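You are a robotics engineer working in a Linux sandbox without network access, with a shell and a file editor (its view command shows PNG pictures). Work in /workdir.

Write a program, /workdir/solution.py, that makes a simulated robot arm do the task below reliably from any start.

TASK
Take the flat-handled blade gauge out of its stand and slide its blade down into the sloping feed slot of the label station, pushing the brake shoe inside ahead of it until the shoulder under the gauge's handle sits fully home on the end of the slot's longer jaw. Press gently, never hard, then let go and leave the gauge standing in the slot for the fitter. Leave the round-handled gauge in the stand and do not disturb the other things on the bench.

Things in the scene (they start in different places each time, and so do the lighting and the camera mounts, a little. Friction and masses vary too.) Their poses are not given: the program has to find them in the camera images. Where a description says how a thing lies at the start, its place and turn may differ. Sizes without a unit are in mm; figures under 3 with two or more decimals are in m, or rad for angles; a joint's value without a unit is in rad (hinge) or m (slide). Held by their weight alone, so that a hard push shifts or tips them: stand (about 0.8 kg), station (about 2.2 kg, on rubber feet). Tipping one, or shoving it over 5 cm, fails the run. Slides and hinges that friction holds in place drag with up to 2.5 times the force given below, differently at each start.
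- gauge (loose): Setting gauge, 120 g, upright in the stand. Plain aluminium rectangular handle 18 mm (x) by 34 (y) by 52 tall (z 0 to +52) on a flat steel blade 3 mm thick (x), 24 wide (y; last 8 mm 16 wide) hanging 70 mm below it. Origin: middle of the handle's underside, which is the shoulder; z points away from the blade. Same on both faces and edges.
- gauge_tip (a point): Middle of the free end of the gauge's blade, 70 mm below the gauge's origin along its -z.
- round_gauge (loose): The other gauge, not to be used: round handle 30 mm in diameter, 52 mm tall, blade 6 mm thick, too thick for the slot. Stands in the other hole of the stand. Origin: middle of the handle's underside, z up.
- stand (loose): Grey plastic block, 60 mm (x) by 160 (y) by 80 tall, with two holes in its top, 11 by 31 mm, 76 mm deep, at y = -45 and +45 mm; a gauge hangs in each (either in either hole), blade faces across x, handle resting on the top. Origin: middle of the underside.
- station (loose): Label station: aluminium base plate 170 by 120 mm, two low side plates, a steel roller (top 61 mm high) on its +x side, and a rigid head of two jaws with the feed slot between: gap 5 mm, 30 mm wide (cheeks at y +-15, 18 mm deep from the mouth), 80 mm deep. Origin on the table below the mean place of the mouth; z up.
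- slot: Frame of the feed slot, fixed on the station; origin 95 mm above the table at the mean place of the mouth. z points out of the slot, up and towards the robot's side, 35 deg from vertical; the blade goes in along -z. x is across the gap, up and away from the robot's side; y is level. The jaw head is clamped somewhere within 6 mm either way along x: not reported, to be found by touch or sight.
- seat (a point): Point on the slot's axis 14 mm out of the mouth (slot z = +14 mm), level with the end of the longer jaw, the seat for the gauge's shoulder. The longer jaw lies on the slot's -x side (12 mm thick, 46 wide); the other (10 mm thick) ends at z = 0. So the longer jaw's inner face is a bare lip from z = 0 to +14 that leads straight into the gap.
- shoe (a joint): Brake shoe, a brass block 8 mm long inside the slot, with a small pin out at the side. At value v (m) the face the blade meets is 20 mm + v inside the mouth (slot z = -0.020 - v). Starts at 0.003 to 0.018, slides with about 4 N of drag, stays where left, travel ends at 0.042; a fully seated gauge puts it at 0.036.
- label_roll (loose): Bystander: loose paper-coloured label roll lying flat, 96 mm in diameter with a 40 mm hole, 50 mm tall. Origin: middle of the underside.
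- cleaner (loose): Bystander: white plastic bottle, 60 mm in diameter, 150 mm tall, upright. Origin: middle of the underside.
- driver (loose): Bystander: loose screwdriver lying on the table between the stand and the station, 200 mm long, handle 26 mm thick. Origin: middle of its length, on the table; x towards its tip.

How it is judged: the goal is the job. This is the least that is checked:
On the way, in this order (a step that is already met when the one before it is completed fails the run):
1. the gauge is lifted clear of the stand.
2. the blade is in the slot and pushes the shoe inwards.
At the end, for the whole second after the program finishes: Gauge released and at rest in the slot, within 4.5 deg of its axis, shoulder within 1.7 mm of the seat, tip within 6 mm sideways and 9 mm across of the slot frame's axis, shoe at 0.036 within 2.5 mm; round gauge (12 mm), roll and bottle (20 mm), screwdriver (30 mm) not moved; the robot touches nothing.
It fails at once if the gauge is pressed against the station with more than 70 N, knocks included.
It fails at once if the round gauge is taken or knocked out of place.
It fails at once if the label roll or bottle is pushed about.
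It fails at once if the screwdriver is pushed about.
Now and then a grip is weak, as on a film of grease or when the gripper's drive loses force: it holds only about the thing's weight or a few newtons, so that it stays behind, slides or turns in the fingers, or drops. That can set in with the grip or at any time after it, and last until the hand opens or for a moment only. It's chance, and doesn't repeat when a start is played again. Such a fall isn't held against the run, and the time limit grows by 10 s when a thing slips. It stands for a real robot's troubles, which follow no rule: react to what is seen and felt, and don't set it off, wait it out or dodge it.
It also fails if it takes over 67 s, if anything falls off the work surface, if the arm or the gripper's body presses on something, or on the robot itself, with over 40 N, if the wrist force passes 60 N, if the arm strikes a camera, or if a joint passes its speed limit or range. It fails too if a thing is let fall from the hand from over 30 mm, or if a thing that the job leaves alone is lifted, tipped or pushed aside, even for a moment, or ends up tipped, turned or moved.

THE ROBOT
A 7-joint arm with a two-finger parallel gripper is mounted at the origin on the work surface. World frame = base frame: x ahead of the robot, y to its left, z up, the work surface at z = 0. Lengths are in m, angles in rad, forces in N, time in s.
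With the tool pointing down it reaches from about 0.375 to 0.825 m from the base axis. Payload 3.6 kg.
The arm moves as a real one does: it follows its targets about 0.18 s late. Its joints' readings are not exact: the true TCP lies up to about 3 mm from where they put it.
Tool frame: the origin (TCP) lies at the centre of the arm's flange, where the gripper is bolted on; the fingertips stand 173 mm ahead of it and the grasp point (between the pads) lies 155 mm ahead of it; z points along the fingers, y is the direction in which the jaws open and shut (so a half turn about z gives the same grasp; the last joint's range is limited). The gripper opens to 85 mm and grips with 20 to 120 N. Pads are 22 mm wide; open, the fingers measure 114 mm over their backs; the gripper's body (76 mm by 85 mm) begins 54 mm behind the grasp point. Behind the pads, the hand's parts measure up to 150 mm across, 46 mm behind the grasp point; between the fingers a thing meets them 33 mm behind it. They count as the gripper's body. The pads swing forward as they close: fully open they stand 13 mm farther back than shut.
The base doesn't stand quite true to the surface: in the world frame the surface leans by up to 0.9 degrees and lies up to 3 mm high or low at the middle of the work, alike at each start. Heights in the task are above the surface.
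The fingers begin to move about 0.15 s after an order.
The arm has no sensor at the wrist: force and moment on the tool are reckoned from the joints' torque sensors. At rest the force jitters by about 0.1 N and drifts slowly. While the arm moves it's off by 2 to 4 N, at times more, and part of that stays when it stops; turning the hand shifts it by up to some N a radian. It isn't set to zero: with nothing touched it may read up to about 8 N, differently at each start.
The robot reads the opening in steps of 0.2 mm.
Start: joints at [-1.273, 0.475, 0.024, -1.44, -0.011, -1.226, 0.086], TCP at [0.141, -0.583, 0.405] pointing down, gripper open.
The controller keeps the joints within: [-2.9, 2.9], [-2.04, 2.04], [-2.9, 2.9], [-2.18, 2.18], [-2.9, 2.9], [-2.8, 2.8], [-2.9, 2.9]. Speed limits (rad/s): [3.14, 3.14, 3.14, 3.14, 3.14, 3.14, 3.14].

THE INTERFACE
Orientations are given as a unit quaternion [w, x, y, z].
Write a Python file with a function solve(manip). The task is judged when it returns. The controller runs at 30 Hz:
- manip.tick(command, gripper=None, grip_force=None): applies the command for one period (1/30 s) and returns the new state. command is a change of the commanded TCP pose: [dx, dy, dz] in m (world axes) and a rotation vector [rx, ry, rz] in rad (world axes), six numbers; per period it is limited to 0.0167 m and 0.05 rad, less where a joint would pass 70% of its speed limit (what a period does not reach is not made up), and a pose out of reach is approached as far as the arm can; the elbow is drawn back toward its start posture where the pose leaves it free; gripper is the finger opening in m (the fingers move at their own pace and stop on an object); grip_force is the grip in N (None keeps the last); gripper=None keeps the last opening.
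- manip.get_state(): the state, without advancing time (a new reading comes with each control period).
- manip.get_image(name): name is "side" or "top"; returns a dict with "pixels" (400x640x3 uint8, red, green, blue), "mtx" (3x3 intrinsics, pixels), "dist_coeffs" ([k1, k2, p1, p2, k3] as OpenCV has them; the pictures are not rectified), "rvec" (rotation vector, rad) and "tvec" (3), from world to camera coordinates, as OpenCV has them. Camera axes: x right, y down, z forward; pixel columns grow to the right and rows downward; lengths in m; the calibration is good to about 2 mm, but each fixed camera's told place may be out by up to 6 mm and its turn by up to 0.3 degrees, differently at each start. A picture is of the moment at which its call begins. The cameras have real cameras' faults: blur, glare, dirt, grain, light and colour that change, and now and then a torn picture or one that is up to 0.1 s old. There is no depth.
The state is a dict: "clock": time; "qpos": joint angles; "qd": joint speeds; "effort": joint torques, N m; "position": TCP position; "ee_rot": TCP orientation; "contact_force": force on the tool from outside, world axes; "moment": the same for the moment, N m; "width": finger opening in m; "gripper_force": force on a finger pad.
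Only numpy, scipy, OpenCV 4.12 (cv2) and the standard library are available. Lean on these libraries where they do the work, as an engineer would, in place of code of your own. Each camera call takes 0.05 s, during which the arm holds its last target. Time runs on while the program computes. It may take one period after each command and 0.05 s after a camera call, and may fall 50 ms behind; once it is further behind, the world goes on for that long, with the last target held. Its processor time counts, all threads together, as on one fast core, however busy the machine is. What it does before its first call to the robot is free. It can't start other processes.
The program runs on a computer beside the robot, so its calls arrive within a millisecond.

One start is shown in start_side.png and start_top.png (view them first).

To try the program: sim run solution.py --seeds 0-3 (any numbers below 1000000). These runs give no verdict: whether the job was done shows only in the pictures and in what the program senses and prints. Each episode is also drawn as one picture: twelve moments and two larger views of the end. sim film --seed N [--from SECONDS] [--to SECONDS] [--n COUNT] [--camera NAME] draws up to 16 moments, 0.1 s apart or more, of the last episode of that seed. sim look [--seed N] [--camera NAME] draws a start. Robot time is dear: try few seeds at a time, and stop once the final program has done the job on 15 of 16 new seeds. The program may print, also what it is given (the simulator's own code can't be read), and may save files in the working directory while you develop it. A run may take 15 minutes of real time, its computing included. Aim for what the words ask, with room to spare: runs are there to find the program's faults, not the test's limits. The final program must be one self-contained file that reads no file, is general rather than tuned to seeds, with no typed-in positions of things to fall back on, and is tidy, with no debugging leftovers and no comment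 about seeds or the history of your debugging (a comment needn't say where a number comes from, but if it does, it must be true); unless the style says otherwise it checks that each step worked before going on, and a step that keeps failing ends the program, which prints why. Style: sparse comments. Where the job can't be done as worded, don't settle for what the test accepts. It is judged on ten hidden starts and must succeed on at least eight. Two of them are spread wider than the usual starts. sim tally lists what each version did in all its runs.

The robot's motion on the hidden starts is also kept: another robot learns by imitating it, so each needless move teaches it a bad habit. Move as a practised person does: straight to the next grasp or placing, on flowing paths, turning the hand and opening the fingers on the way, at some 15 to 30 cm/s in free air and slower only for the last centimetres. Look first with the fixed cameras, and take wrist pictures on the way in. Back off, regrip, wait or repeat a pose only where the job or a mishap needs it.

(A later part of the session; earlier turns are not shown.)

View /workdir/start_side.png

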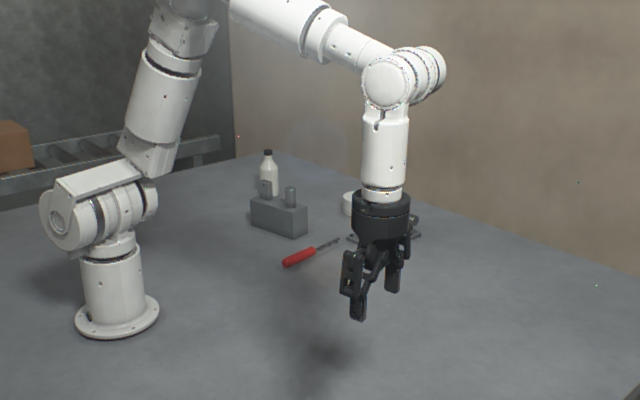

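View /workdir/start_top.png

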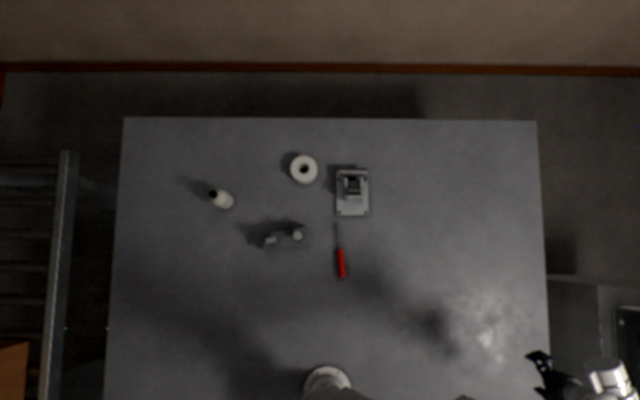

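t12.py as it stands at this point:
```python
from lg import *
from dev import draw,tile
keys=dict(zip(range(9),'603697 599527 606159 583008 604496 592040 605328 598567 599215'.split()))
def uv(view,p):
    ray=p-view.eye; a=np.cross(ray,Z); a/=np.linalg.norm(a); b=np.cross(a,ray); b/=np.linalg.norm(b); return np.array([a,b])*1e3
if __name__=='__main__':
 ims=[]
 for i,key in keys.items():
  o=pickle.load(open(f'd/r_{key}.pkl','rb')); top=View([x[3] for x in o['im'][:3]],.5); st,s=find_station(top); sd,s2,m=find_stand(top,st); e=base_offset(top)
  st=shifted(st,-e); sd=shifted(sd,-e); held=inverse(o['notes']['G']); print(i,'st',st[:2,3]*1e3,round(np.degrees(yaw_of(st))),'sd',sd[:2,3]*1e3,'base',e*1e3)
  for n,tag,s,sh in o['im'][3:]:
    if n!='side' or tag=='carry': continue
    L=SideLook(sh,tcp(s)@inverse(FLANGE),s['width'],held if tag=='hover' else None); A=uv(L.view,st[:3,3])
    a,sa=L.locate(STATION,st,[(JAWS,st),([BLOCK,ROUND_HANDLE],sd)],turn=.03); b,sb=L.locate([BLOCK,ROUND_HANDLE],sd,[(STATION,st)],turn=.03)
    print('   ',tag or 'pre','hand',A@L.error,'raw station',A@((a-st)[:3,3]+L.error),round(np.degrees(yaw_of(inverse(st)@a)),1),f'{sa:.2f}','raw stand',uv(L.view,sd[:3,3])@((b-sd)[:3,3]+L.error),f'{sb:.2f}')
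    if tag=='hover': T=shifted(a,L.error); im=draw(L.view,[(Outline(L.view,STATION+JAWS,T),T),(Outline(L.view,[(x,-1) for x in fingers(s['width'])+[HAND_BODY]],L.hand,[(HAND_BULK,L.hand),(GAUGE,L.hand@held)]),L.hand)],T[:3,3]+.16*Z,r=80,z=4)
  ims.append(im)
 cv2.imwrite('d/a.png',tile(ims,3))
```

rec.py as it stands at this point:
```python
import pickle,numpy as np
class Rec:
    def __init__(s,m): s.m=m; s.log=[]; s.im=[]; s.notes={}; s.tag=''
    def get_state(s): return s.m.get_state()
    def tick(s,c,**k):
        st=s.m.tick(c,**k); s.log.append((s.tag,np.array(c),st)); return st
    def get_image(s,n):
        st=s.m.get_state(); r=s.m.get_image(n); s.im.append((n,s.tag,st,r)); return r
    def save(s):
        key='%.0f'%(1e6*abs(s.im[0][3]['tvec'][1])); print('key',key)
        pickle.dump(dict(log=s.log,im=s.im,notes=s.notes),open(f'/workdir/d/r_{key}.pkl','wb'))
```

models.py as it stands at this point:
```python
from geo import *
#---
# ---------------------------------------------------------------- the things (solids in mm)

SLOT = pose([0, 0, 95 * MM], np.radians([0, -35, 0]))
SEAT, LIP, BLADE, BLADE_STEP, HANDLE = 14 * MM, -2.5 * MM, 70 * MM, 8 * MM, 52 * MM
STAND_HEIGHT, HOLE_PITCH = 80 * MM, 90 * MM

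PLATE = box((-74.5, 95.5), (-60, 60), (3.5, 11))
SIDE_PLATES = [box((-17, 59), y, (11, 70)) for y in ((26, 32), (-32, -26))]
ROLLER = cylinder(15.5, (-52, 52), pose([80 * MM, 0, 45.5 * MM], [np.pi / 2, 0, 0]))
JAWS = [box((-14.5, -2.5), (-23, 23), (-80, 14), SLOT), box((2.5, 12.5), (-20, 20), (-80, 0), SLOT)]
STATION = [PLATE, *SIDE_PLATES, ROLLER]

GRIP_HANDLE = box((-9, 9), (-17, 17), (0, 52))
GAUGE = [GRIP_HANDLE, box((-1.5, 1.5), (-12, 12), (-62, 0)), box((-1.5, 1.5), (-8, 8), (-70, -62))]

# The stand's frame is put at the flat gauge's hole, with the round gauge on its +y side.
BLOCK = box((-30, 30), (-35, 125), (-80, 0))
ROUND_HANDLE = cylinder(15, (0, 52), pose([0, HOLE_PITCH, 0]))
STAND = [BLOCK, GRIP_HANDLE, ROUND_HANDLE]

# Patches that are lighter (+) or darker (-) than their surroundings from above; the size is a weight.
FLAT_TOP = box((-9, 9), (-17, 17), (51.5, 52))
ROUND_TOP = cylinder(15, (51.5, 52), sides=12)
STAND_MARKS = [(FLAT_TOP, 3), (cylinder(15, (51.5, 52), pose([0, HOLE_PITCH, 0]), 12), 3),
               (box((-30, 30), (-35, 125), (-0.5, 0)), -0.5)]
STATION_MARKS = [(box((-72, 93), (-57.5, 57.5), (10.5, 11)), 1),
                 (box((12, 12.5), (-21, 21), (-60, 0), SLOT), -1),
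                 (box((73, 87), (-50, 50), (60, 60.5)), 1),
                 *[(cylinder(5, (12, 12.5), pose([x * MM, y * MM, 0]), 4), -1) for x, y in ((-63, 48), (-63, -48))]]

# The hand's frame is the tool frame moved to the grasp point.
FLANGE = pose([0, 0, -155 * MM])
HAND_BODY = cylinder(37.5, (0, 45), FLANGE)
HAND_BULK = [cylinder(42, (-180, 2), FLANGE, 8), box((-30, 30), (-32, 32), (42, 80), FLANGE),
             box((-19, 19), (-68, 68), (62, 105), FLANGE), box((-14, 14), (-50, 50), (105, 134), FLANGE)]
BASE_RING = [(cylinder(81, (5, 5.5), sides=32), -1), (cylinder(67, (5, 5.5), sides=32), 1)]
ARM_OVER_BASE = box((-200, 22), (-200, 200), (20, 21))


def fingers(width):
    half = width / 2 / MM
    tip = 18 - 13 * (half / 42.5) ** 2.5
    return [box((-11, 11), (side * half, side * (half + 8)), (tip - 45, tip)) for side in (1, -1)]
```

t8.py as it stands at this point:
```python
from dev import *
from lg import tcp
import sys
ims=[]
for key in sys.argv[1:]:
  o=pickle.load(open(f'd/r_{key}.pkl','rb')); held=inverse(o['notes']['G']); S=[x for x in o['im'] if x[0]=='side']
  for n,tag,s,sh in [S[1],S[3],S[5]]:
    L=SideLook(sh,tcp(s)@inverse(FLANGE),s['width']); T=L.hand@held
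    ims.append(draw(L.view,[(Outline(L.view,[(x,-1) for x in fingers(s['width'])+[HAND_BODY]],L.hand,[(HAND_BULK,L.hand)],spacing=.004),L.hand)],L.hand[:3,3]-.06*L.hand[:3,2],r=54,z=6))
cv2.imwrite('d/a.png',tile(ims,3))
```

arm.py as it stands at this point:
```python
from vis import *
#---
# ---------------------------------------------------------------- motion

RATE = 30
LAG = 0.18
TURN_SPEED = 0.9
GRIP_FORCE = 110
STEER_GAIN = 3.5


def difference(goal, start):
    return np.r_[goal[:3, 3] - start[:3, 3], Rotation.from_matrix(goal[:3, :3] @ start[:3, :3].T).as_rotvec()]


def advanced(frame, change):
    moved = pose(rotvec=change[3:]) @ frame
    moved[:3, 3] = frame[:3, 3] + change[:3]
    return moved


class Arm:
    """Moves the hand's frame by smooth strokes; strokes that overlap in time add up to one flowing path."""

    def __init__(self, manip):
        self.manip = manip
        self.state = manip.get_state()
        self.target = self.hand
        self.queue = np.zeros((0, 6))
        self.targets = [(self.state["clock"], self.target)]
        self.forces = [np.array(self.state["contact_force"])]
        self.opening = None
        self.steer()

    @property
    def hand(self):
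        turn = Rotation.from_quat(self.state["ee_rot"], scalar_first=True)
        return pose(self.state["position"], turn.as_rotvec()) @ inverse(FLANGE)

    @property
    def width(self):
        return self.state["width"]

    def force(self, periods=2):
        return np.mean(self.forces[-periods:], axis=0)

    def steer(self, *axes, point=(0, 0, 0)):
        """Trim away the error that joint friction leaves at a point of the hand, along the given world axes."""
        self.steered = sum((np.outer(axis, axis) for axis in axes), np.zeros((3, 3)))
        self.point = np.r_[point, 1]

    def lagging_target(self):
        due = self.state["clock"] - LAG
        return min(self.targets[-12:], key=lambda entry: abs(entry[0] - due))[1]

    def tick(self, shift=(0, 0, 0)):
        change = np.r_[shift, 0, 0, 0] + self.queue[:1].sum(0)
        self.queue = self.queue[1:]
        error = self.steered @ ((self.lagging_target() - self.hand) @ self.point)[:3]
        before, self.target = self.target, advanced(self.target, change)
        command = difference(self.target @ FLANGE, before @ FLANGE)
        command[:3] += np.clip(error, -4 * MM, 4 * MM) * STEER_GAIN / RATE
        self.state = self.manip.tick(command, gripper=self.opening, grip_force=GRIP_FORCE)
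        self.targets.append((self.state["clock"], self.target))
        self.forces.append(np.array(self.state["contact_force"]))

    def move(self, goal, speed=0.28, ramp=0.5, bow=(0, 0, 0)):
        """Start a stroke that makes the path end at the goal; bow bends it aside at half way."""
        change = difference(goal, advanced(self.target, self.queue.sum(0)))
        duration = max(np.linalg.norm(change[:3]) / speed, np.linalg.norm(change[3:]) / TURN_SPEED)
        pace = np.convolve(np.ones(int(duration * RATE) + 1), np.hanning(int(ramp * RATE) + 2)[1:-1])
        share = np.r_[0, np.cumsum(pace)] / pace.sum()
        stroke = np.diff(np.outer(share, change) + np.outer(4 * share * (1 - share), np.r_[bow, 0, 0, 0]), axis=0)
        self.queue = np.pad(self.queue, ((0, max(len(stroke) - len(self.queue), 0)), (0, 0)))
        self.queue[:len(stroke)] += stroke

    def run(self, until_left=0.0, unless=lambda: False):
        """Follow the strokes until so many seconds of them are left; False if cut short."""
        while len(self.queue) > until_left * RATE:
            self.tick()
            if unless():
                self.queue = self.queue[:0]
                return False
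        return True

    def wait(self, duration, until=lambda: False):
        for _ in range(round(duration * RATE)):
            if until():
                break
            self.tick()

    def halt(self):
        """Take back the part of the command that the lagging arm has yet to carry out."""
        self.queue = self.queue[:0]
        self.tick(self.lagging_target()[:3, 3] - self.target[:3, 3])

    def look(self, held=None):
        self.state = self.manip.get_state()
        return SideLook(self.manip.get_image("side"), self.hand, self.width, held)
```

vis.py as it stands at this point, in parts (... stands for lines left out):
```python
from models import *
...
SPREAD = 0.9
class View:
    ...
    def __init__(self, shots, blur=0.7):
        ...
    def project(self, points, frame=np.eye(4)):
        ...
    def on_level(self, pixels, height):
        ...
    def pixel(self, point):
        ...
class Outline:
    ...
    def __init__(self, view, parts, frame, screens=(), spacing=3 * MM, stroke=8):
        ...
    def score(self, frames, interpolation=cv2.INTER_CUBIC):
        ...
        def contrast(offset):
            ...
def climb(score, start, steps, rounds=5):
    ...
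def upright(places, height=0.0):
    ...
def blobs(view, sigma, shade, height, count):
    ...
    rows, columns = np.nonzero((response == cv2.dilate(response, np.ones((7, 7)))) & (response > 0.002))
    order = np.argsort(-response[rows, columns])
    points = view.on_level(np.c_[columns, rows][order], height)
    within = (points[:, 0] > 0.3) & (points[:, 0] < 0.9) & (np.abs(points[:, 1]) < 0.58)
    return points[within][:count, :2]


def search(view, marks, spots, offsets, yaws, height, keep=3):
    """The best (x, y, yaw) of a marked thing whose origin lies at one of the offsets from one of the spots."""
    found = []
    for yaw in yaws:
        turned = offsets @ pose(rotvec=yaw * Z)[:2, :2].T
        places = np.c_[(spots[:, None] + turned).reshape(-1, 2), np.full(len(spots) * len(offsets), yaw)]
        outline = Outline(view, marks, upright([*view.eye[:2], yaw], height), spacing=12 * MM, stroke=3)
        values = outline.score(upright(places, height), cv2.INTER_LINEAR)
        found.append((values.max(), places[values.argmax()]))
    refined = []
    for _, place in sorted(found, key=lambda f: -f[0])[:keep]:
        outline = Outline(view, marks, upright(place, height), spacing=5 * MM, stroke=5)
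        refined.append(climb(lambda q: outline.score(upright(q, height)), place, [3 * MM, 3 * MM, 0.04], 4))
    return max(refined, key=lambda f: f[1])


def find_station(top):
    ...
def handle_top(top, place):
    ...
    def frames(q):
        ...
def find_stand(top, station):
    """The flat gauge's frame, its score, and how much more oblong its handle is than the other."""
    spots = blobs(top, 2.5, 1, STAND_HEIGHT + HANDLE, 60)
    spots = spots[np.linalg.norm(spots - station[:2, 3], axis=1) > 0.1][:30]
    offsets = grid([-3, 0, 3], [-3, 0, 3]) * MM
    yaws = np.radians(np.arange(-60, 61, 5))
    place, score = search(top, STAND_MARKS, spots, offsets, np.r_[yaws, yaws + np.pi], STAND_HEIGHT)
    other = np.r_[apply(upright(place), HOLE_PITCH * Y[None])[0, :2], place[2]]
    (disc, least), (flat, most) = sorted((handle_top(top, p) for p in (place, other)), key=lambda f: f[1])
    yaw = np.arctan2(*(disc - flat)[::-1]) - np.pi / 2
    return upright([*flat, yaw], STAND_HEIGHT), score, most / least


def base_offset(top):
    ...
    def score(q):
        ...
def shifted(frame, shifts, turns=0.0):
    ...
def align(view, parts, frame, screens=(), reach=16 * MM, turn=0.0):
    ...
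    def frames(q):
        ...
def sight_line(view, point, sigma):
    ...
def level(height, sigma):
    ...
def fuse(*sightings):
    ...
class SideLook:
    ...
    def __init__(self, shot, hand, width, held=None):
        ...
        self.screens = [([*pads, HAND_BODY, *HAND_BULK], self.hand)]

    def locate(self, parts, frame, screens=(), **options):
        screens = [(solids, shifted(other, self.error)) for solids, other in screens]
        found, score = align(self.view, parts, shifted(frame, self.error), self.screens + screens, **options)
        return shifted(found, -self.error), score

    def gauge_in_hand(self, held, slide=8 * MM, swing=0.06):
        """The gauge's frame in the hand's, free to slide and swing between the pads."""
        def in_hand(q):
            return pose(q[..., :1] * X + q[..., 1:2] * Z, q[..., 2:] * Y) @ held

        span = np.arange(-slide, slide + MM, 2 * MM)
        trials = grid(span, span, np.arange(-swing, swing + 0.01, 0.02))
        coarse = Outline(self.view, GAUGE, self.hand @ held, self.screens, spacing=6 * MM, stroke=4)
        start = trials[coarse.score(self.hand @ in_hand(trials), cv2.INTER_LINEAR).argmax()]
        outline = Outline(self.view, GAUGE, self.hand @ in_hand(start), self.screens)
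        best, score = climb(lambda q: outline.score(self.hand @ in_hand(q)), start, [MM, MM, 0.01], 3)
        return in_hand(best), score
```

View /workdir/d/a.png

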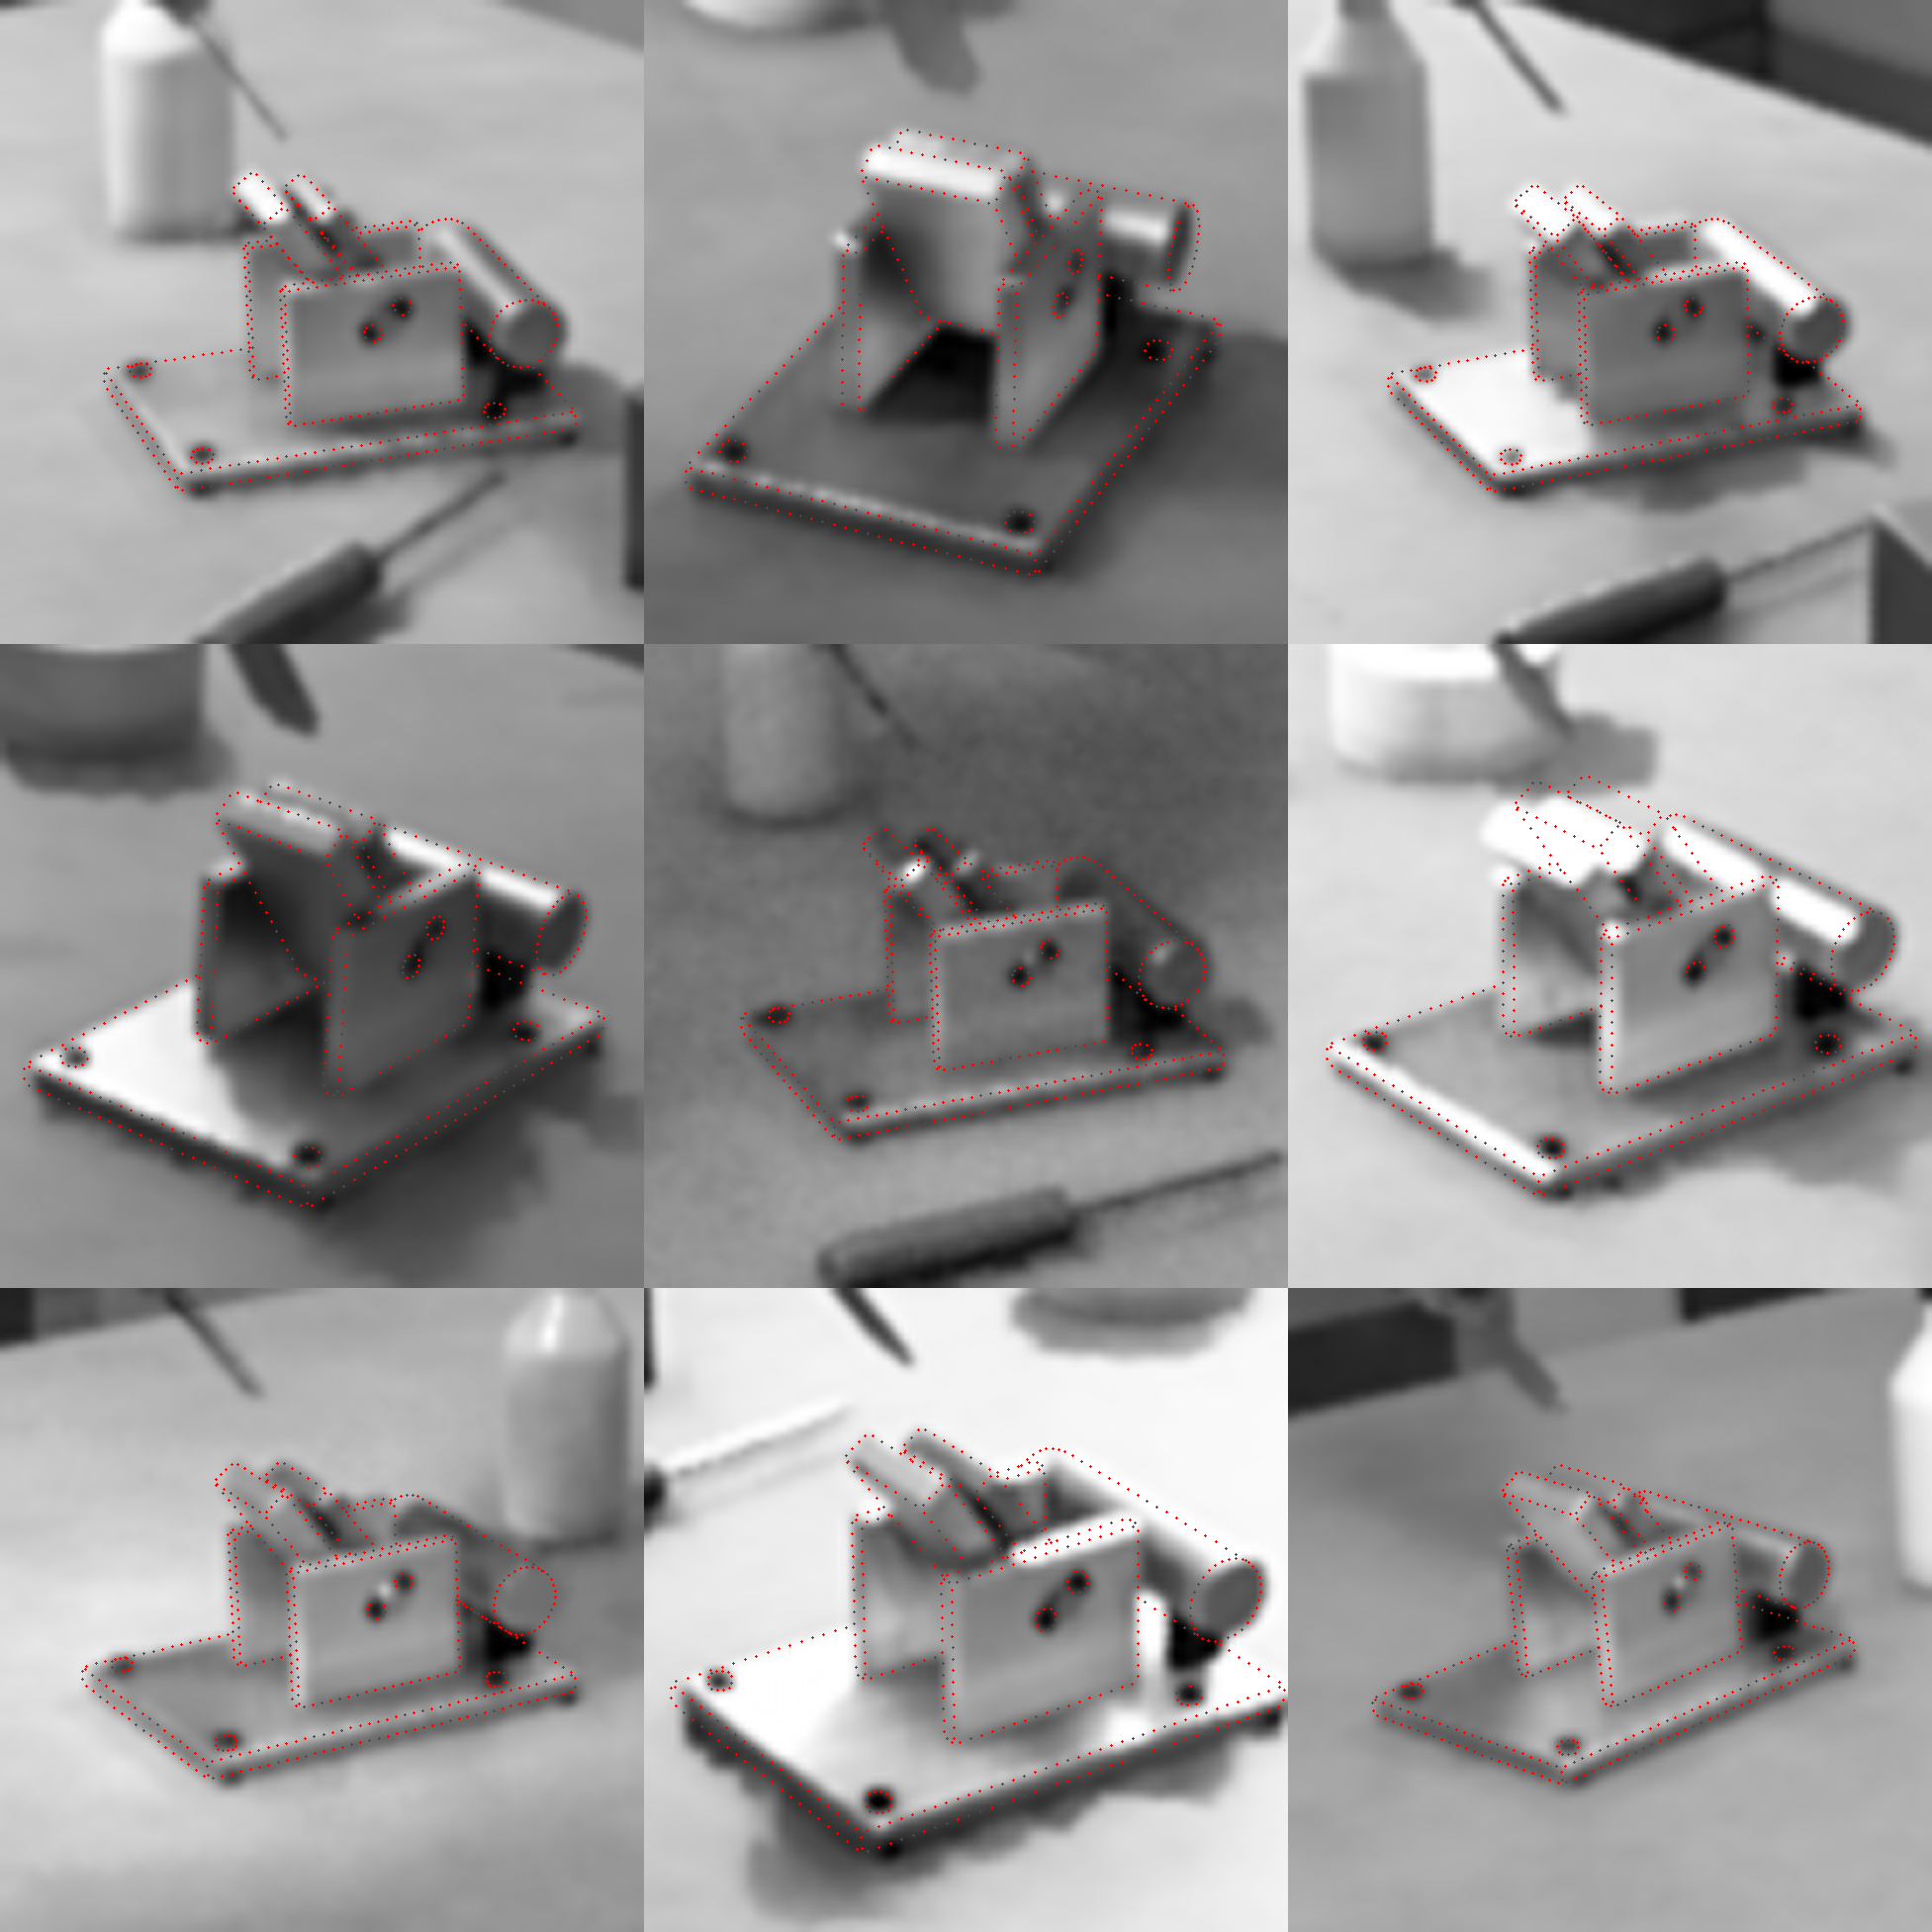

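```bash
cd /workdir; python - <<'E'
s=open('models.py').read()
a=s.index('PLATE = box'); b=s.index('GRIP_HANDLE')
s=s[:a]+'''JAWS = [box((-14.5, -2.5), (-23, 23), (-80, 14), SLOT), box((2.5, 12.5), (-21, 21), (-80, 0), SLOT)]
STATION_BODY = [box((-69, 101), (-60, 60), (3, 10.5)),
                box((-12.5, 62.5), (24, 30), (10.5, 70.5)), box((-12.5, 62.5), (-30, -24), (10.5, 70.5)),
                cylinder(15, (-52.5, 52.5), pose([82 * MM, 0, 46 * MM], np.pi / 2 * X))]
SCREWS = [cylinder(4.5, (11, 14), pose([x * MM, y * MM, 0]), 6) for x in (-55, 69.5) for y in (-49.5, 49.5)]
CLAMP_HOLES = [cylinder(4, (0, 2), pose([x * MM, -30 * MM, z * MM], np.pi / 2 * X), 6)
               for x, z in ((24, 47), (37.5, 57))]
STATION = STATION_BODY + [(screw, -4) for screw in SCREWS] + [(hole, -3) for hole in CLAMP_HOLES]

'''+s[b:]
a=s.index('STATION_MARKS'); b=s.index("# The hand's frame")
s=s[:a]+'''STATION_MARKS = [(box((-66.5, 98.5), (-57.5, 57.5), (10.5, 11)), 1),
                 (box((12, 12.5), (-21, 21), (-60, 0), SLOT), -1),
                 (box((76, 90), (-50, 50), (60, 60.5)), 1),
                 *[(screw, -1) for screw in SCREWS[:2]]]

'''+s[b:]
open('models.py','w').write(s)
E
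cat > t14.py <<'E'
from t12 import *
def analyse(key):
  o=pickle.load(open(f'd/r_{key}.pkl','rb')); top=View([x[3] for x in o['im'][:3]],.5); st,s=find_station(top); sd,s2,m=find_stand(top,st); e=base_offset(top)
  N=o['notes']; held=inverse(N['G']); f=[];g=[];hf=[];raw=[];raws=[];hg=[];hh=[]
  for n,tag,s,sh in o['im'][3:]:
    if n!='side' or tag not in('','pre','hover'): continue
    L=SideLook(sh,tcp(s)@inverse(FLANGE),s['width'],held if tag=='hover' else None)
    if tag=='hover':
        a=L.locate(STATION,shifted(st,-e),[(JAWS,st),([BLOCK,ROUND_HANDLE],sd)],turn=.03)[0]; f.append(a); hf.append(L.error); hh.append(L.gauge_in_hand(held)[0])
    else: g.append(L.locate(STAND,shifted(sd,-e),[(STATION_BODY,st)],turn=.03)[0]); hg.append(L.error)
  return dict(top=top,side=L.view,st=st,sd=sd,e=e,f=np.median(f,0),g=np.median(g,0),N=N,hf=np.median(hf,0),hg=np.median(hg,0),hh=hh)
if __name__=='__main__':
  D={i:analyse(k) for i,k in keys.items()}
  for i,d in D.items():
    N=d['N']; top=d['top']; side=d['side']
    pg=fuse(sight_line(top,d['sd'][:3,3]-d['e'],.0025),sight_line(side,d['g'][:3,3],.001),level(.08,.004))
    ps=fuse(sight_line(top,d['st'][:3,3]-d['e'],.0025),sight_line(side,d['f'][:3,3],.001),level(pg[2]-.08,.003))
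    g=N['g'].copy(); g[:3,3]=pg; held=inverse(N['G']); rel=inverse(N['pick']@held)@g; held=held@pose(rel[:3,3]*[1,0,1])
    st=d['st'].copy(); st[:3,3]=ps; tip=lambda t:(inverse(st@SLOT)@N[t]@held@pose(-.07*Z))[:3,3]*1e3
    A=uv(side,ps)
    print(i,'y',((tip('y+')+tip('y-'))[1]/2).round(1),'gap',(tip('y+')-tip('y-'))[1].round(1),'seat',tip('seat')+[0,0,56],'rel',rel[:3,3]*1e3,'| z',round(pg[2]*1e3-80,1),round(ps[2]*1e3,1),'side-top',A@(d['g'][:3,3]-d['sd'][:3,3]+d['e']),A@(d['f'][:3,3]-d['st'][:3,3]+d['e']),'dyaw',np.degrees(yaw_of(inverse(d['st'])@d['f'])).round(1),ps[:2]*1e3,pg[:2]*1e3)
E
python t14.py
```

```text
0 y -4.0 gap 6.8 seat [10.3 -3.7 -4.3] rel [ 0.9  1.2 -1.1] | z 2.4 3.5 side-top [-7.2  2.7] [-9.4  3.5] dyaw -0.7 [540.3 205.6] [575.5 -37.1]
1 y -0.2 gap 6.8 seat [ 5.2 -4.2  3.6] rel [ 1.   0.5 -1.1] | z 2.3 0.5 side-top [-6.5  1.6] [-2.1 -0.2] dyaw -0.3 [ 538.5 -318.8] [661.1  92.4]
2 y -4.3 gap 6.3 seat [-6.4 -7.6 -0.4] rel [ 2.8  5.9 -0.8] | z 1.5 2.4 side-top [-5.7  1.7] [-6.   2.2] dyaw -0.2 [638.4 176. ] [ 533.7 -226. ]
3 y 0.7 gap 6.3 seat [ 4.9 -0.4  4.4] rel [ 1.4  0.9 -1.4] | z 2.3 -0.9 side-top [-4.9  1.8] [-3.7 -2. ] dyaw -1.2 [ 585.5 -281.5] [580.8 180.5]
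4 y 2.7 gap 1.9 seat [-4.3  2.9 -2.2] rel [2.6 2.2 0.4] | z 3.8 5.3 side-top [0.3 4. ] [-5.5  4.9] dyaw 0.0 [587.  139.3] [ 660.4 -264.2]
5 y 1.1 gap 6.3 seat [-4.6 -0.1  1.4] rel [ 0.8  0.5 -0.7] | z 2.1 2.0 side-top [-6.3  1.5] [-4.   1.5] dyaw -0.5 [ 573.2 -231.4] [672.9 232.1]
6 y -2.6 gap 8.1 seat [-1.3 -6.8  1.3] rel [ 4.4  3.6 -0.5] | z 1.5 3.2 side-top [-1.7  1.8] [-0.6  3.2] dyaw -0.5 [464.1 280.1] [ 563.5 -286.2]
7 y -2.7 gap 5.4 seat [ 1.6 -2.6  1.1] rel [ 2.4  0.2 -0.7] | z -0.4 1.1 side-top [-2.9 -0.6] [-5.3  1.3] dyaw -0.3 [ 465.3 -231.4] [534.2 169.1]
8 y 1.3 gap 1.2 seat [ 7.5  0.4 60.7] rel [ 2.8  5.7 -1. ] | z 2.2 -0.2 side-top [-5.5  2.7] [-5.3 -0.5] dyaw -0.9 [448.5 362.1] [ 586.3 -118.6]
```

```bash
cd /workdir; cat > t15.py <<'E'
from t12 import *
keys[9]='610317'
def edge(view,p0,p1,n,rng):
    out=[]
    for a,b in((0,.3),(.7,1)):
        P=np.array(p0)+np.outer(np.linspace(a,b,60),np.array(p1)-p0); ds=np.arange(-rng,rng,.0005)
        u,v=view.project(P[None]+ds[:,None,None]*n); g=cv2.remap(view.grey,u,v,cv2.INTER_CUBIC).mean(1)
        from scipy.ndimage import gaussian_filter1d as gf
        out.append(ds[np.abs(gf(g,3,order=1)).argmax()]+P[0]@n)
    return np.array(out)*1e3
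for i,key in keys.items():
  o=pickle.load(open(f'd/r_{key}.pkl','rb')); top=View([x[3] for x in o['im'][:3]],.5); e=base_offset(top); side=View([o['im'][4][3]])
  if i==0: print(top.on_level([[112,116],[531,115]],0))
  l=edge(top,[.4,.8,0],[.95,.8,0],Y,.05); r=edge(top,[.4,-.8,0],[.95,-.8,0],Y,.05); f=edge(top,[1.,.7,0],[1.,-.7,0],X,.05)
  print(i,l,r,f,'width',(l-r).mean().round(1),'mid',((l+r).mean()/2).round(1),'base',e*1e3,'far-base',(f.mean()-e[0]*1e3).round(1))
E
python t15.py
```

```text
[[ 1.   0.8  0. ]
 [ 1.  -0.8  0. ]]
0 [805.5 800. ] [-800. -797.] [1004.  1000.5] width 1601.2 mid 2.1 base [1.  3.3 0. ] far-base 1001.2
1 [812.5 808.5] [-787.5 -783. ] [992.  990.5] width 1595.8 mid 12.6 base [-5.   9.3  0. ] far-base 996.2
2 [805.  801.5] [-802. -798.] [1006.  1004.5] width 1603.2 mid 1.6 base [3.3 0.2 0. ] far-base 1002.0
3 [799. 794.] [-809. -804.] [ 999. 1000.] width 1603.0 mid -5.0 base [-3.3 -4.   0. ] far-base 1002.8
4 [798.5 793. ] [-799. -795.] [993.  988.5] width 1592.8 mid -0.6 base [-2.5  0.2  0. ] far-base 993.2
5 [801.  796.5] [-799. -796.] [997.  993.5] width 1596.2 mid 0.6 base [-2.8  2.5  0. ] far-base 998.0
6 [796.5 795. ] [-807.  -801.5] [993.5 998. ] width 1600.0 mid -4.2 base [-2.8 -3.   0. ] far-base 998.5
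7 [798.5 795.5] [-803.  -798.5] [995.5 998.5] width 1597.8 mid -1.9 base [-3.5 -3.8  0. ] far-base 1000.5
8 [800.  795.5] [-806.5 -802.5] [1000.5  997. ] width 1602.2 mid -3.4 base [-3.3 -1.2  0. ] far-base 1002.0
9 [806.5 800.5] [-799.  -796.5] [1005.  1003.5] width 1601.2 mid 2.9 base [4.5 3.8 0. ] far-base 999.8
```

```bash
cd /workdir; python - <<'E'
s=open('arm.py').read()
a=s.index("    def steer("); b=s.index("    def move(")
s=s[:a]+'''    def tick(self, shift=(0, 0, 0)):
        change = np.r_[shift, 0, 0, 0] + self.queue[:1].sum(0)
        self.queue = self.queue[1:]
        before, self.target = self.target, advanced(self.target, change)
        command = difference(self.target @ FLANGE, before @ FLANGE)
        self.state = self.manip.tick(command, gripper=self.opening, grip_force=GRIP_FORCE)
        self.targets.append(self.target)
        self.hands.append(self.hand)
        self.forces.append(np.array(self.state["contact_force"]))

'''+s[b:]
s=s.replace("STEER_GAIN = 3.5\n","").replace("        self.steer()\n","").replace('self.targets = [(self.state["clock"], self.target)]','self.targets, self.hands = [self.target], [self.target]')
s=s.replace("self.tick(self.lagging_target()[:3, 3] - self.target[:3, 3])","self.tick((self.targets[-round(LAG * RATE)] - self.target)[:3, 3])")
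s=s.replace('''    def tick(''','''    def velocity(self, periods=3):
        return (self.hands[-1] - self.hands[-1 - periods])[:3, 3] * RATE / periods

    def tick(''').replace("        self.state = self.manip.get_state()\n        return SideLook","        return SideLook")
s=s.replace('''            if unless():
                self.queue = self.queue[:0]
''','''            if unless():
                self.halt()
''')
open('arm.py','w').write(s)

s=open('vis.py').read()
s=s.replace("def search(view, marks, spots, offsets, yaws, height, keep=3):","def search(view, marks, spots, offsets, yaws, height, allowed=None):").replace("[:keep]","[:4]")
s=s.replace("""        found.append((values.max()""","""        if allowed:
            values[~allowed(places)] = -1
        found.append((values.max()""")
a=s.index("    spots = blobs(top, 2.5"); b=s.index("    other = np.r_[apply(upright(place)")
s=s[:a]+'''    def off_station(places):
        handles = apply(inverse(station) @ upright(places), np.outer([0, HOLE_PITCH], Y))
        return (np.abs(handles[..., :2] - [16 * MM, 0]) > [0.105, 0.08]).any(-1).all(-1)

    spots = blobs(top, 2.5, 1, STAND_HEIGHT + HANDLE, 40)
    offsets = grid([-3, 0, 3], [-3, 0, 3]) * MM
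    yaws = np.radians(np.arange(-60, 61, 5))
    place, score = search(top, STAND_MARKS, spots, offsets, np.r_[yaws, yaws + np.pi], STAND_HEIGHT, off_station)
'''+s[b:]
a=s.index("    def gauge_in_hand")
s=s[:a]+'''    def gauge_in_hand(self, held):
        """The gauge's likeliest frame in the hand's, and how much better that fits than about where it was."""
        pivot = pose(inverse(held)[2, 3] * Z)

        def in_hand(q):
            return held @ pivot @ pose(q[..., :1] * X + q[..., 1:2] * Z, q[..., 2:] * Y) @ inverse(pivot)

        def best_of(trials):
            start = trials[coarse.score(self.hand @ in_hand(trials), cv2.INTER_LINEAR).argmax()]
            outline = Outline(self.view, GAUGE, self.hand @ in_hand(start), self.screens)
            return climb(lambda q: outline.score(self.hand @ in_hand(q)), start, [MM, MM, 0.01], 2)

        coarse = Outline(self.view, GAUGE, self.hand @ held, self.screens, spacing=9 * MM, stroke=3)
        _, unmoved = best_of(grid([-3 * MM, 0, 3 * MM], [-3 * MM, 0, 3 * MM], [-0.03, 0, 0.03]))
        moved, score = best_of(grid(np.arange(-6, 7, 3) * MM, np.arange(-36, 13, 4) * MM, np.arange(-0.6, 0.61, 0.04)))
        return in_hand(moved), score - unmoved

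    def gauge_along(self, frame, screens, rises):
        """How far along its own axis the gauge stands out from the given frame, and the score there."""
        screens = self.screens + [(solids, shifted(other, self.error)) for solids, other in screens]
        frame = shifted(frame, self.error)
        outline = Outline(self.view, [GRIP_HANDLE], frame, screens)
        trials = grid(np.arange(-3, 4, 1.5) * MM, [0], rises)
        values = outline.score(frame @ pose(trials))
        return trials[values.argmax(), 2], values.max()
'''
open('vis.py','w').write(s)
E
cat > job.py <<'E'
from arm import *
#---
# ---------------------------------------------------------------- the job

OPEN = 58 * MM
HOME = SEAT - BLADE
TOP_OFFSET = np.array([-4.5, 1.0, 0]) * MM  # from the top camera's places to the arm's, measured by touch
SHOULDER, WRIST = 0.248 * Z, np.array([0, 0, -0.298, 1])
EASY_REACH = 0.45, 0.85
LIP_START, LIP_END, LIP_HEIGHT = 10 * MM, -13 * MM, 7 * MM


class Failure(Exception):
    """The job cannot go on."""


class Dropped(Exception):
    """The gauge has left the fingers."""


def grip(pitch, at=(0, 0, 32 * MM)):
    """The hand's frame in the gauge's: jaws across the handle's width, wrist leaning to the gauge's +x."""
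    return pose(at, pitch * Y) @ pose(rotvec=np.pi * X)


def overreach(hand):
    distance = np.linalg.norm((hand @ WRIST)[:3] - SHOULDER)
    return max(EASY_REACH[0] - distance, distance - EASY_REACH[1], 0)


def facing_out(frame):
    return frame if frame[0, 0] > 0 else frame @ pose(rotvec=np.pi * Z)


class Job:
    def __init__(self, manip):
        self.manip = manip
        self.arm = Arm(manip)
        self.held = None
        self.rest_force = self.arm.force()

    def say(self, message):
        print(f"{self.arm.state['clock']:5.1f} s  {message}")

    @property
    def slot(self):
        return self.station @ SLOT

    def tip(self):
        return (inverse(self.slot) @ self.arm.hand @ self.held @ pose(-BLADE * Z))[:3, 3]

    def hand_for_tip(self, x, y, z):
        return self.slot @ pose([x, y, z + BLADE]) @ inverse(self.held)

    def load(self):
        """Contact force along the slot's axes."""
        return (self.arm.force() - self.rest_force) @ self.slot[:3, :3]

    def check_grip(self):
        if self.arm.width < 24 * MM:
            self.arm.halt()
            raise Dropped

    def bumped(self, limit=14):
        self.check_grip()
        return np.linalg.norm(self.arm.force() - self.rest_force) > limit

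    def glances(self, measure):
        """Three side pictures on the way, so that a torn or stale one is outvoted."""
        results = []
        for _ in range(3):
            look = self.arm.look(self.held)
            self.arm.tick()
            results.append(measure(look))
            self.arm.tick()
        return results, look.view

    def survey(self):
        for _ in range(3):
            self.top = View([self.manip.get_image("top") for _ in range(3)], blur=0.5)
            station, station_score = find_station(self.top)
            stand, stand_score, oblong = find_stand(self.top, station)
            if min(station_score, stand_score) > 0.65 and oblong > 1.1:
                break
        else:
            raise Failure("the stand and the station cannot be made out")
        self.top_shift = TOP_OFFSET - base_offset(self.top)
        self.station = self.station_from_top = shifted(station, self.top_shift)
        self.stand = self.stand_from_top = shifted(stand, self.top_shift)
        self.bench = 0.0

    def easiest(self, gauge, grips, preferred):
        """The grip that keeps both the pick and the insertion well within the arm's reach."""
        places = [gauge, shifted(gauge, 0.11 * Z), self.slot @ pose(SEAT * Z), self.slot @ pose(0.12 * Z)]
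        costs = [max(overreach(place @ g) for place in places) + 0.01 * np.linalg.norm(difference(g, preferred)[3:])
                 for g in grips]
        return grips[np.argmin(costs)]

    def travel(self, goal, rise):
        """Start a long move on an arc that keeps away from the robot's base."""
        start, end = self.arm.target[:2, 3], goal[:2, 3]
        middle = (start + end) / 2
        radius = (np.linalg.norm(start) + np.linalg.norm(end)) / 2
        outward = 0.5 * middle * (radius / np.linalg.norm(middle) - 1)
        self.arm.move(goal, ramp=0.7, bow=[*outward, rise])

    def close_on(self, gauge, hold):
        """Shut the fingers once the hand is there; True if they hold the flat handle."""
        arm = self.arm
        arm.wait(0.6, until=lambda: np.linalg.norm((arm.hand - arm.target)[:2, 3]) < 2 * MM)
        arm.opening = 0.0
        before = arm.hand
        for _ in range(RATE):
            if arm.state["gripper_force"] > 60:
                break
            if arm.state["gripper_force"] < 5:
                before = arm.hand
            arm.tick()
        offset = (inverse(before @ inverse(hold)) @ gauge)[:3, 3]
        self.held = inverse(hold) @ pose(offset * [1, 0, 1])
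        return arm.width > 31 * MM

    def pick_from_stand(self):
        arm = self.arm
        self.held, arm.opening = None, OPEN
        hold = self.easiest(facing_out(self.stand), [grip(p) for p in np.radians(range(0, 43))], grip(0.35))
        self.travel(shifted(facing_out(self.stand) @ hold, 75 * MM * Z), rise=10 * MM)
        arm.run(until_left=0.3)
        arm.move(shifted(facing_out(self.stand) @ hold, 50 * MM * Z), speed=0.05, ramp=0.4)
        arm.wait(0.2)

        fits, side = self.glances(lambda look: look.locate(STAND, self.stand, [(STATION_BODY, self.station)], turn=0.03))
        seen = np.median([frame[:3, 3] for frame, _ in fits], axis=0)
        turn = np.median([yaw_of(inverse(self.stand) @ frame) for frame, _ in fits])
        if max(score for _, score in fits) < 1.0:
            raise Failure("the side camera does not confirm the stand")
        place = fuse(sight_line(self.top, self.stand_from_top[:3, 3], 2.5 * MM), sight_line(side, seen, 1.2 * MM),
                     level(STAND_HEIGHT, 4 * MM))
        self.stand = shifted(self.stand, place - self.stand[:3, 3], turn)
        self.bench = place[2] - STAND_HEIGHT

        self.rest_force = arm.force(10)
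        arm.move(facing_out(self.stand) @ hold, speed=0.1, ramp=0.4)
        if not arm.run(unless=self.bumped):
            raise Failure("the fingers met something above the gauge")
        if not self.close_on(facing_out(self.stand), hold):
            raise Failure(f"the fingers closed to {arm.width / MM:.0f} mm, which is not the flat handle")
        arm.move(shifted(arm.target, 0.165 * Z), speed=0.22, ramp=0.4)
        if not arm.run(until_left=0.4, unless=lambda: self.bumped(25)):
            raise Failure("the gauge sticks in the stand")

    def carry_to_slot(self):
        arm = self.arm
        self.travel(self.hand_for_tip(LIP_START, 0, 55 * MM), rise=15 * MM)
        if not arm.run(until_left=0.3, unless=self.bumped):
            raise Failure("the gauge met something on the way to the station")
        arm.move(self.hand_for_tip(LIP_START, 0, 35 * MM), speed=0.04, ramp=0.4)
        arm.wait(0.2)

        screens = [(JAWS, self.station), ([BLOCK, ROUND_HANDLE], self.stand)]
        fits, side = self.glances(lambda look: (*look.locate(STATION, self.station, screens, turn=0.03),
                                                *look.gauge_in_hand(self.held)))
        self.check_grip()
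        frames, scores, helds, gains = zip(*fits)
        if max(scores) < 0.9:
            raise Failure("the side camera does not confirm the station")
        seen = np.median([frame[:3, 3] for frame in frames], axis=0)
        turn = np.median([yaw_of(inverse(self.station_from_top) @ frame) for frame in frames])
        place = fuse(sight_line(self.top, self.station_from_top[:3, 3], 2.5 * MM), sight_line(side, seen, 1.5 * MM),
                     level(self.bench, 2 * MM))
        self.station = shifted(self.station_from_top, place - self.station_from_top[:3, 3], turn / 2)
        self.gains = gains

    def slide(self, velocity):
        self.arm.tick(self.slot[:3, :3] @ velocity / RATE)
        self.check_grip()

    def relax(self, preload=(0, 0, 0)):
        """Put the target where the hand really is, or a little further along the slot's axes."""
        self.arm.tick((self.arm.hand - self.arm.target)[:3, 3] + self.slot[:3, :3] @ preload)

    def reckon_depth(self, z):
        """The tip is known by touch to be at this height in the slot's frame."""
        self.station = shifted(self.station, self.slot[:3, 2] * (self.tip()[2] - z))

    def find_lip(self):
        """Lower the tip in front of the longer jaw and bring it across; True when it is felt to touch."""
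        arm = self.arm
        self.rest_force = arm.force(10)
        for _ in range(2):
            arm.move(self.hand_for_tip(LIP_START, 0, LIP_HEIGHT), speed=0.06, ramp=0.4)
            if arm.run(until_left=0.1, unless=lambda: self.load()[2] > 7):
                break
            self.say("tip met the shorter jaw")
            self.reckon_depth(0.0)
        else:
            raise Failure("the tip cannot be brought in front of the lip")
        self.rest_force = arm.force(10)
        speed, periods = 18 * MM, 0
        while self.tip()[0] > LIP_END and periods < 3 * RATE:
            periods += 1
            push, _, up = self.load()
            self.slide([-speed * min(periods / 5, 1), 0, 4 * MM * max(up - 3.5, 0)])
            stalled = periods > 14 and -arm.velocity() @ self.slot[:3, 0] < 0.3 * speed
            if push - 0.6 * max(up, 0) > (2.2 if stalled else 5):
                arm.tick(self.slot[:3, 0] * ((arm.hand - arm.target)[:3, 3] @ self.slot[:3, 0] - 1.5 * MM))
                return True
        return False

    def press(self, depth):
        """Feed the blade down, yielding sideways; True on a firm stop, False if the tip got to the depth."""
        arm = self.arm
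        speed = 0.0
        for _ in range(10 * RATE):
            z, load = self.tip()[2], self.load()
            if load[2] > (10 if z > -14 * MM else 17):
                arm.halt()
                return True
            if z < depth:
                return False
            wanted = 22 * MM if z > -10 * MM else 35 * MM if z > HOME + 13 * MM else 11 * MM
            speed += np.clip(wanted - speed, -5 * MM, 5 * MM)
            least = [1 if z > -2 * MM else -2.5, -2.5]
            give = 2.5 * MM * (load[:2] - np.clip(load[:2], least, [3, 2.5]))
            self.slide([*np.clip(give, -12 * MM, 12 * MM), -speed])
        raise Failure("the blade makes no headway in the slot")

    def sidestep(self, y):
        """Ease off and move the tip along the slot's width, centring it if it meets a cheek."""
        arm = self.arm
        self.relax([-1 * MM, 0, 2.5 * MM])
        arm.wait(0.25)
        side = np.sign(y - self.tip()[1])
        resting = self.load()[1]
        for _ in range(2 * RATE):
            self.slide([0, side * 14 * MM, 0])
            if side * (resting - self.load()[1]) > 6:
                y = self.tip()[1] - side * 7 * MM
                break
            if side * (self.tip()[1] - y) > -1.5 * MM:
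                break
        self.bring_tip(1, y)

    def bring_tip(self, axis, value):
        arm = self.arm
        aimed = (inverse(self.slot) @ arm.target @ self.held @ pose(-BLADE * Z))[axis, 3]
        arm.move(shifted(arm.target, self.slot[:3, axis] * (value - aimed)), speed=0.03, ramp=0.2)
        arm.run()
        arm.wait(0.7, until=lambda: abs(self.tip()[axis] - value) < 1.2 * MM)

    def insert(self):
        """Get the blade past the mouth and push; True if the shoulder was felt to land."""
        if not self.find_lip():
            raise Failure("no lip")
        self.say(f"lip {self.tip() / MM}")
        for y in (5 * MM, -5 * MM, 10 * MM, -10 * MM, None):
            if not self.press(HOME - 7 * MM):
                return False
            if self.tip()[2] < HOME + 12 * MM:
                return True
            if y is None:
                raise Failure("the blade does not go into the slot")
            self.say(f"blade caught at the mouth {self.tip() / MM}")
            self.sidestep(y)

    def let_go(self):
        arm = self.arm
        arm.wait(0.15)
        self.say(f"seat {self.tip() / MM} {self.load()}")
        arm.opening = OPEN
        self.relax()
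        arm.wait(1.0, until=lambda: arm.width > 44 * MM)
        self.left = arm.hand @ self.held
        self.held = None
        arm.move(arm.target @ pose(-0.08 * Z), speed=0.15)
        arm.run()

    def run(self):
        self.survey()
        self.pick_from_stand()
        self.carry_to_slot()
        self.say(f"seated {self.insert()}")
        self.let_go()


def solve(manip):
    job = Job(manip)
    try:
        job.run()
    except Failure as failure:
        job.arm.halt()
        job.say(f"stopped: {failure}")
E
cat > probe.py <<'E'
import sys; sys.path.insert(0,'/workdir')
from job import *
from rec import Rec
np.set_printoptions(precision=1,suppress=True)
def tagged(j,m):
    for name in ('survey','pick_from_stand','close_on','carry_to_slot','find_lip','press','sidestep','let_go','glances'):
        def w(*a,f=getattr(j,name),name=name,**k):
            old=m.tag; m.tag=name if name!='glances' else 'pre' if j.held is None else 'hover'
            try: return f(*a,**k)
            finally:
                m.notes[name]=j.arm.hand; m.tag=old
                if name=='close_on': m.notes.update(held=j.held,g=a[0],G=inverse(j.held),hold=a[1]); m.tag='lift'
                if name=='carry_to_slot': m.notes.update(slot=j.slot)
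        setattr(j,name,w)
def solve(m):
    m=Rec(m); j=Job(m); tagged(j,m)
    try:
        j.survey(); j.pick_from_stand(); j.carry_to_slot(); print('gains',np.round(j.gains,2).tolist(),'held',(m.notes['hold']@j.held)[:3,3]*1e3)
        print(j.insert()); m.notes['seat']=j.arm.hand; print('seat',j.tip()*1e3)
        j.arm.wait(.2); j.relax([0,0,.003]); j.arm.wait(.2)
        for s,n in((1,'y+'),(-1,'y-')):
            m.tag=n
            for k in range(70):
                j.slide([0,s*.012,0])
                if k>12 and -s*j.load()[1]>5: break
            m.notes[n]=j.arm.hand; print(n,(inverse(j.slot)@j.arm.hand@j.held@pose(-.02*Z))[:3,3]*1e3,j.load()); j.relax()
        m.tag='end'; j.arm.move(shifted(j.arm.target,j.slot[:3,1]*.002),.03,.2); j.arm.run(); j.press(HOME-.007); j.let_go(); m.tag='open'; j.arm.wait(.1); j.arm.look(); m.notes['left']=j.left
    except Failure as f: print('FAIL',f)
    finally: m.save()
E
sim run probe.py --seeds 8-13 | grep -v drawn
```

```text
seed 8: ran (18.49 s, 0.16 s of it while the program computed)
  peaks (forces smoothed over 0.04 s; joint_speed as a share of its limit): {'wrist_N': 29.12, 'joint_speed': 0.26}
  printed:
    gains [-0.07, -0.1, -0.07] held [ 0.4 -0.  -0.3]
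     10.0 s  lip [-1.1 -0.1  6.6]
    True
    seat [  1.3   0.7 -52.6]
    y+ [2.6 1.4 0.3] [-5.1 -5.2 -1.7]
    y- [ 3.5 -6.5  0.5] [-3.6  5.3 -3.1]
     15.8 s  seat [  3.2  -5.7 -53.9] [ 0.6 -3.8 25.9]
    key 599215
seed 9: ran (19.05 s, 0.15 s of it while the program computed)
  peaks (forces smoothed over 0.04 s; joint_speed as a share of its limit): {'wrist_N': 27.33, 'joint_speed': 0.3}
  printed:
    gains [0.18, 0.25, 0.05] held [ 0.9 -0.  -0.2]
      9.6 s  lip [-2.  -0.8  5.3]
    True
    seat [ -1.2  -2.1 -56. ]
    y+ [-0.8  0.9 -2.9] [-6.2 -5.4 -2.4]
    y- [ 3.  -9.1 -5.4] [-5.   6.2 -1.3]
     16.3 s  seat [  3.   -9.8 -58.9] [ 1.7  2.9 25.9]
    key 610317
seed 10: ran (18.62 s, 0.16 s of it while the program computed)
  peaks (forces smoothed over 0.04 s; joint_speed as a share of its limit): {'wrist_N': 27.07, 'joint_speed': 0.34}
  printed:
    gains [-0.06, 0.0, -0.03] held [ 2.5 -0.  -0.1]
      9.7 s  lip [ 0.2 -3.1  5.7]
    True
    seat [  1.    2.5 -58.1]
    y+ [ 2.8  3.4 -4.8] [-1.6 -5.6 -1.9]
    y- [ 2.9 -3.2 -4.2] [-3.7  5.5  0.2]
     15.9 s  seat [  2.7  -1.8 -58.1] [-0.8 -5.5 22.4]
    key 577905
seed 11: ran (18.64 s, 0.17 s of it while the program computed)
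  peaks (forces smoothed over 0.04 s; joint_speed as a share of its limit): {'wrist_N': 19.03, 'joint_speed': 0.27}
  printed:
    gains [-0.02, 0.07, 0.04] held [ 0.4 -0.  -0.5]
      9.1 s  lip [-4.1 -2.4  6.1]
    True
    seat [ -1.4  -1.  -58.2]
    y+ [ 1.6  5.9 -6. ] [-6.2 -5.  -1.9]
    y- [ 1.9 -0.1 -5.5] [-1.6  5.5  1.8]
     15.9 s  seat [  2.2   1.6 -60.7] [ 0.5 -2.4 17.3]
    key 598388
seed 12: ran (19.69 s, 0.16 s of it while the program computed)
  peaks (forces smoothed over 0.04 s; joint_speed as a share of its limit): {'wrist_N': 29.65, 'joint_speed': 0.27}
  printed:
    gains [0.06, 0.11, 0.04] held [ 0.2  0.  -0.6]
     10.7 s  lip [-2.3 -0.3  6.5]
    True
    seat [ -1.8  -0.8 -55.3]
    y+ [-1.4  5.5 -1.4] [ 0.3 -6.8 -1.2]
    y- [-0.2 -0.8 -0.8] [-1.4  5.3  0.1]
     17.0 s  seat [ -0.3  -0.8 -55.3] [ 3.5  4.2 26.2]
    key 601032
seed 13: ran (19.95 s, 0.15 s of it while the program computed)
  peaks (forces smoothed over 0.04 s; joint_speed as a share of its limit): {'wrist_N': 28.88, 'joint_speed': 0.28}
  printed:
    gains [0.15, -0.0, 0.01] held [ 0.  -0.  -0.6]
     11.0 s  lip [-5.1 -0.6  6.9]
    True
    seat [ -4.6  -0.8 -55.2]
    y+ [-3.8  3.2 -1.7] [-0.9 -5.1 -0. ]
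    y- [-3.8 -3.3 -1.6] [-0.2  5.8 -0.2]
     17.2 s  seat [ -2.8  -2.6 -55.3] [-0.9  1.8 28.5]
    key 598674
6 run
```

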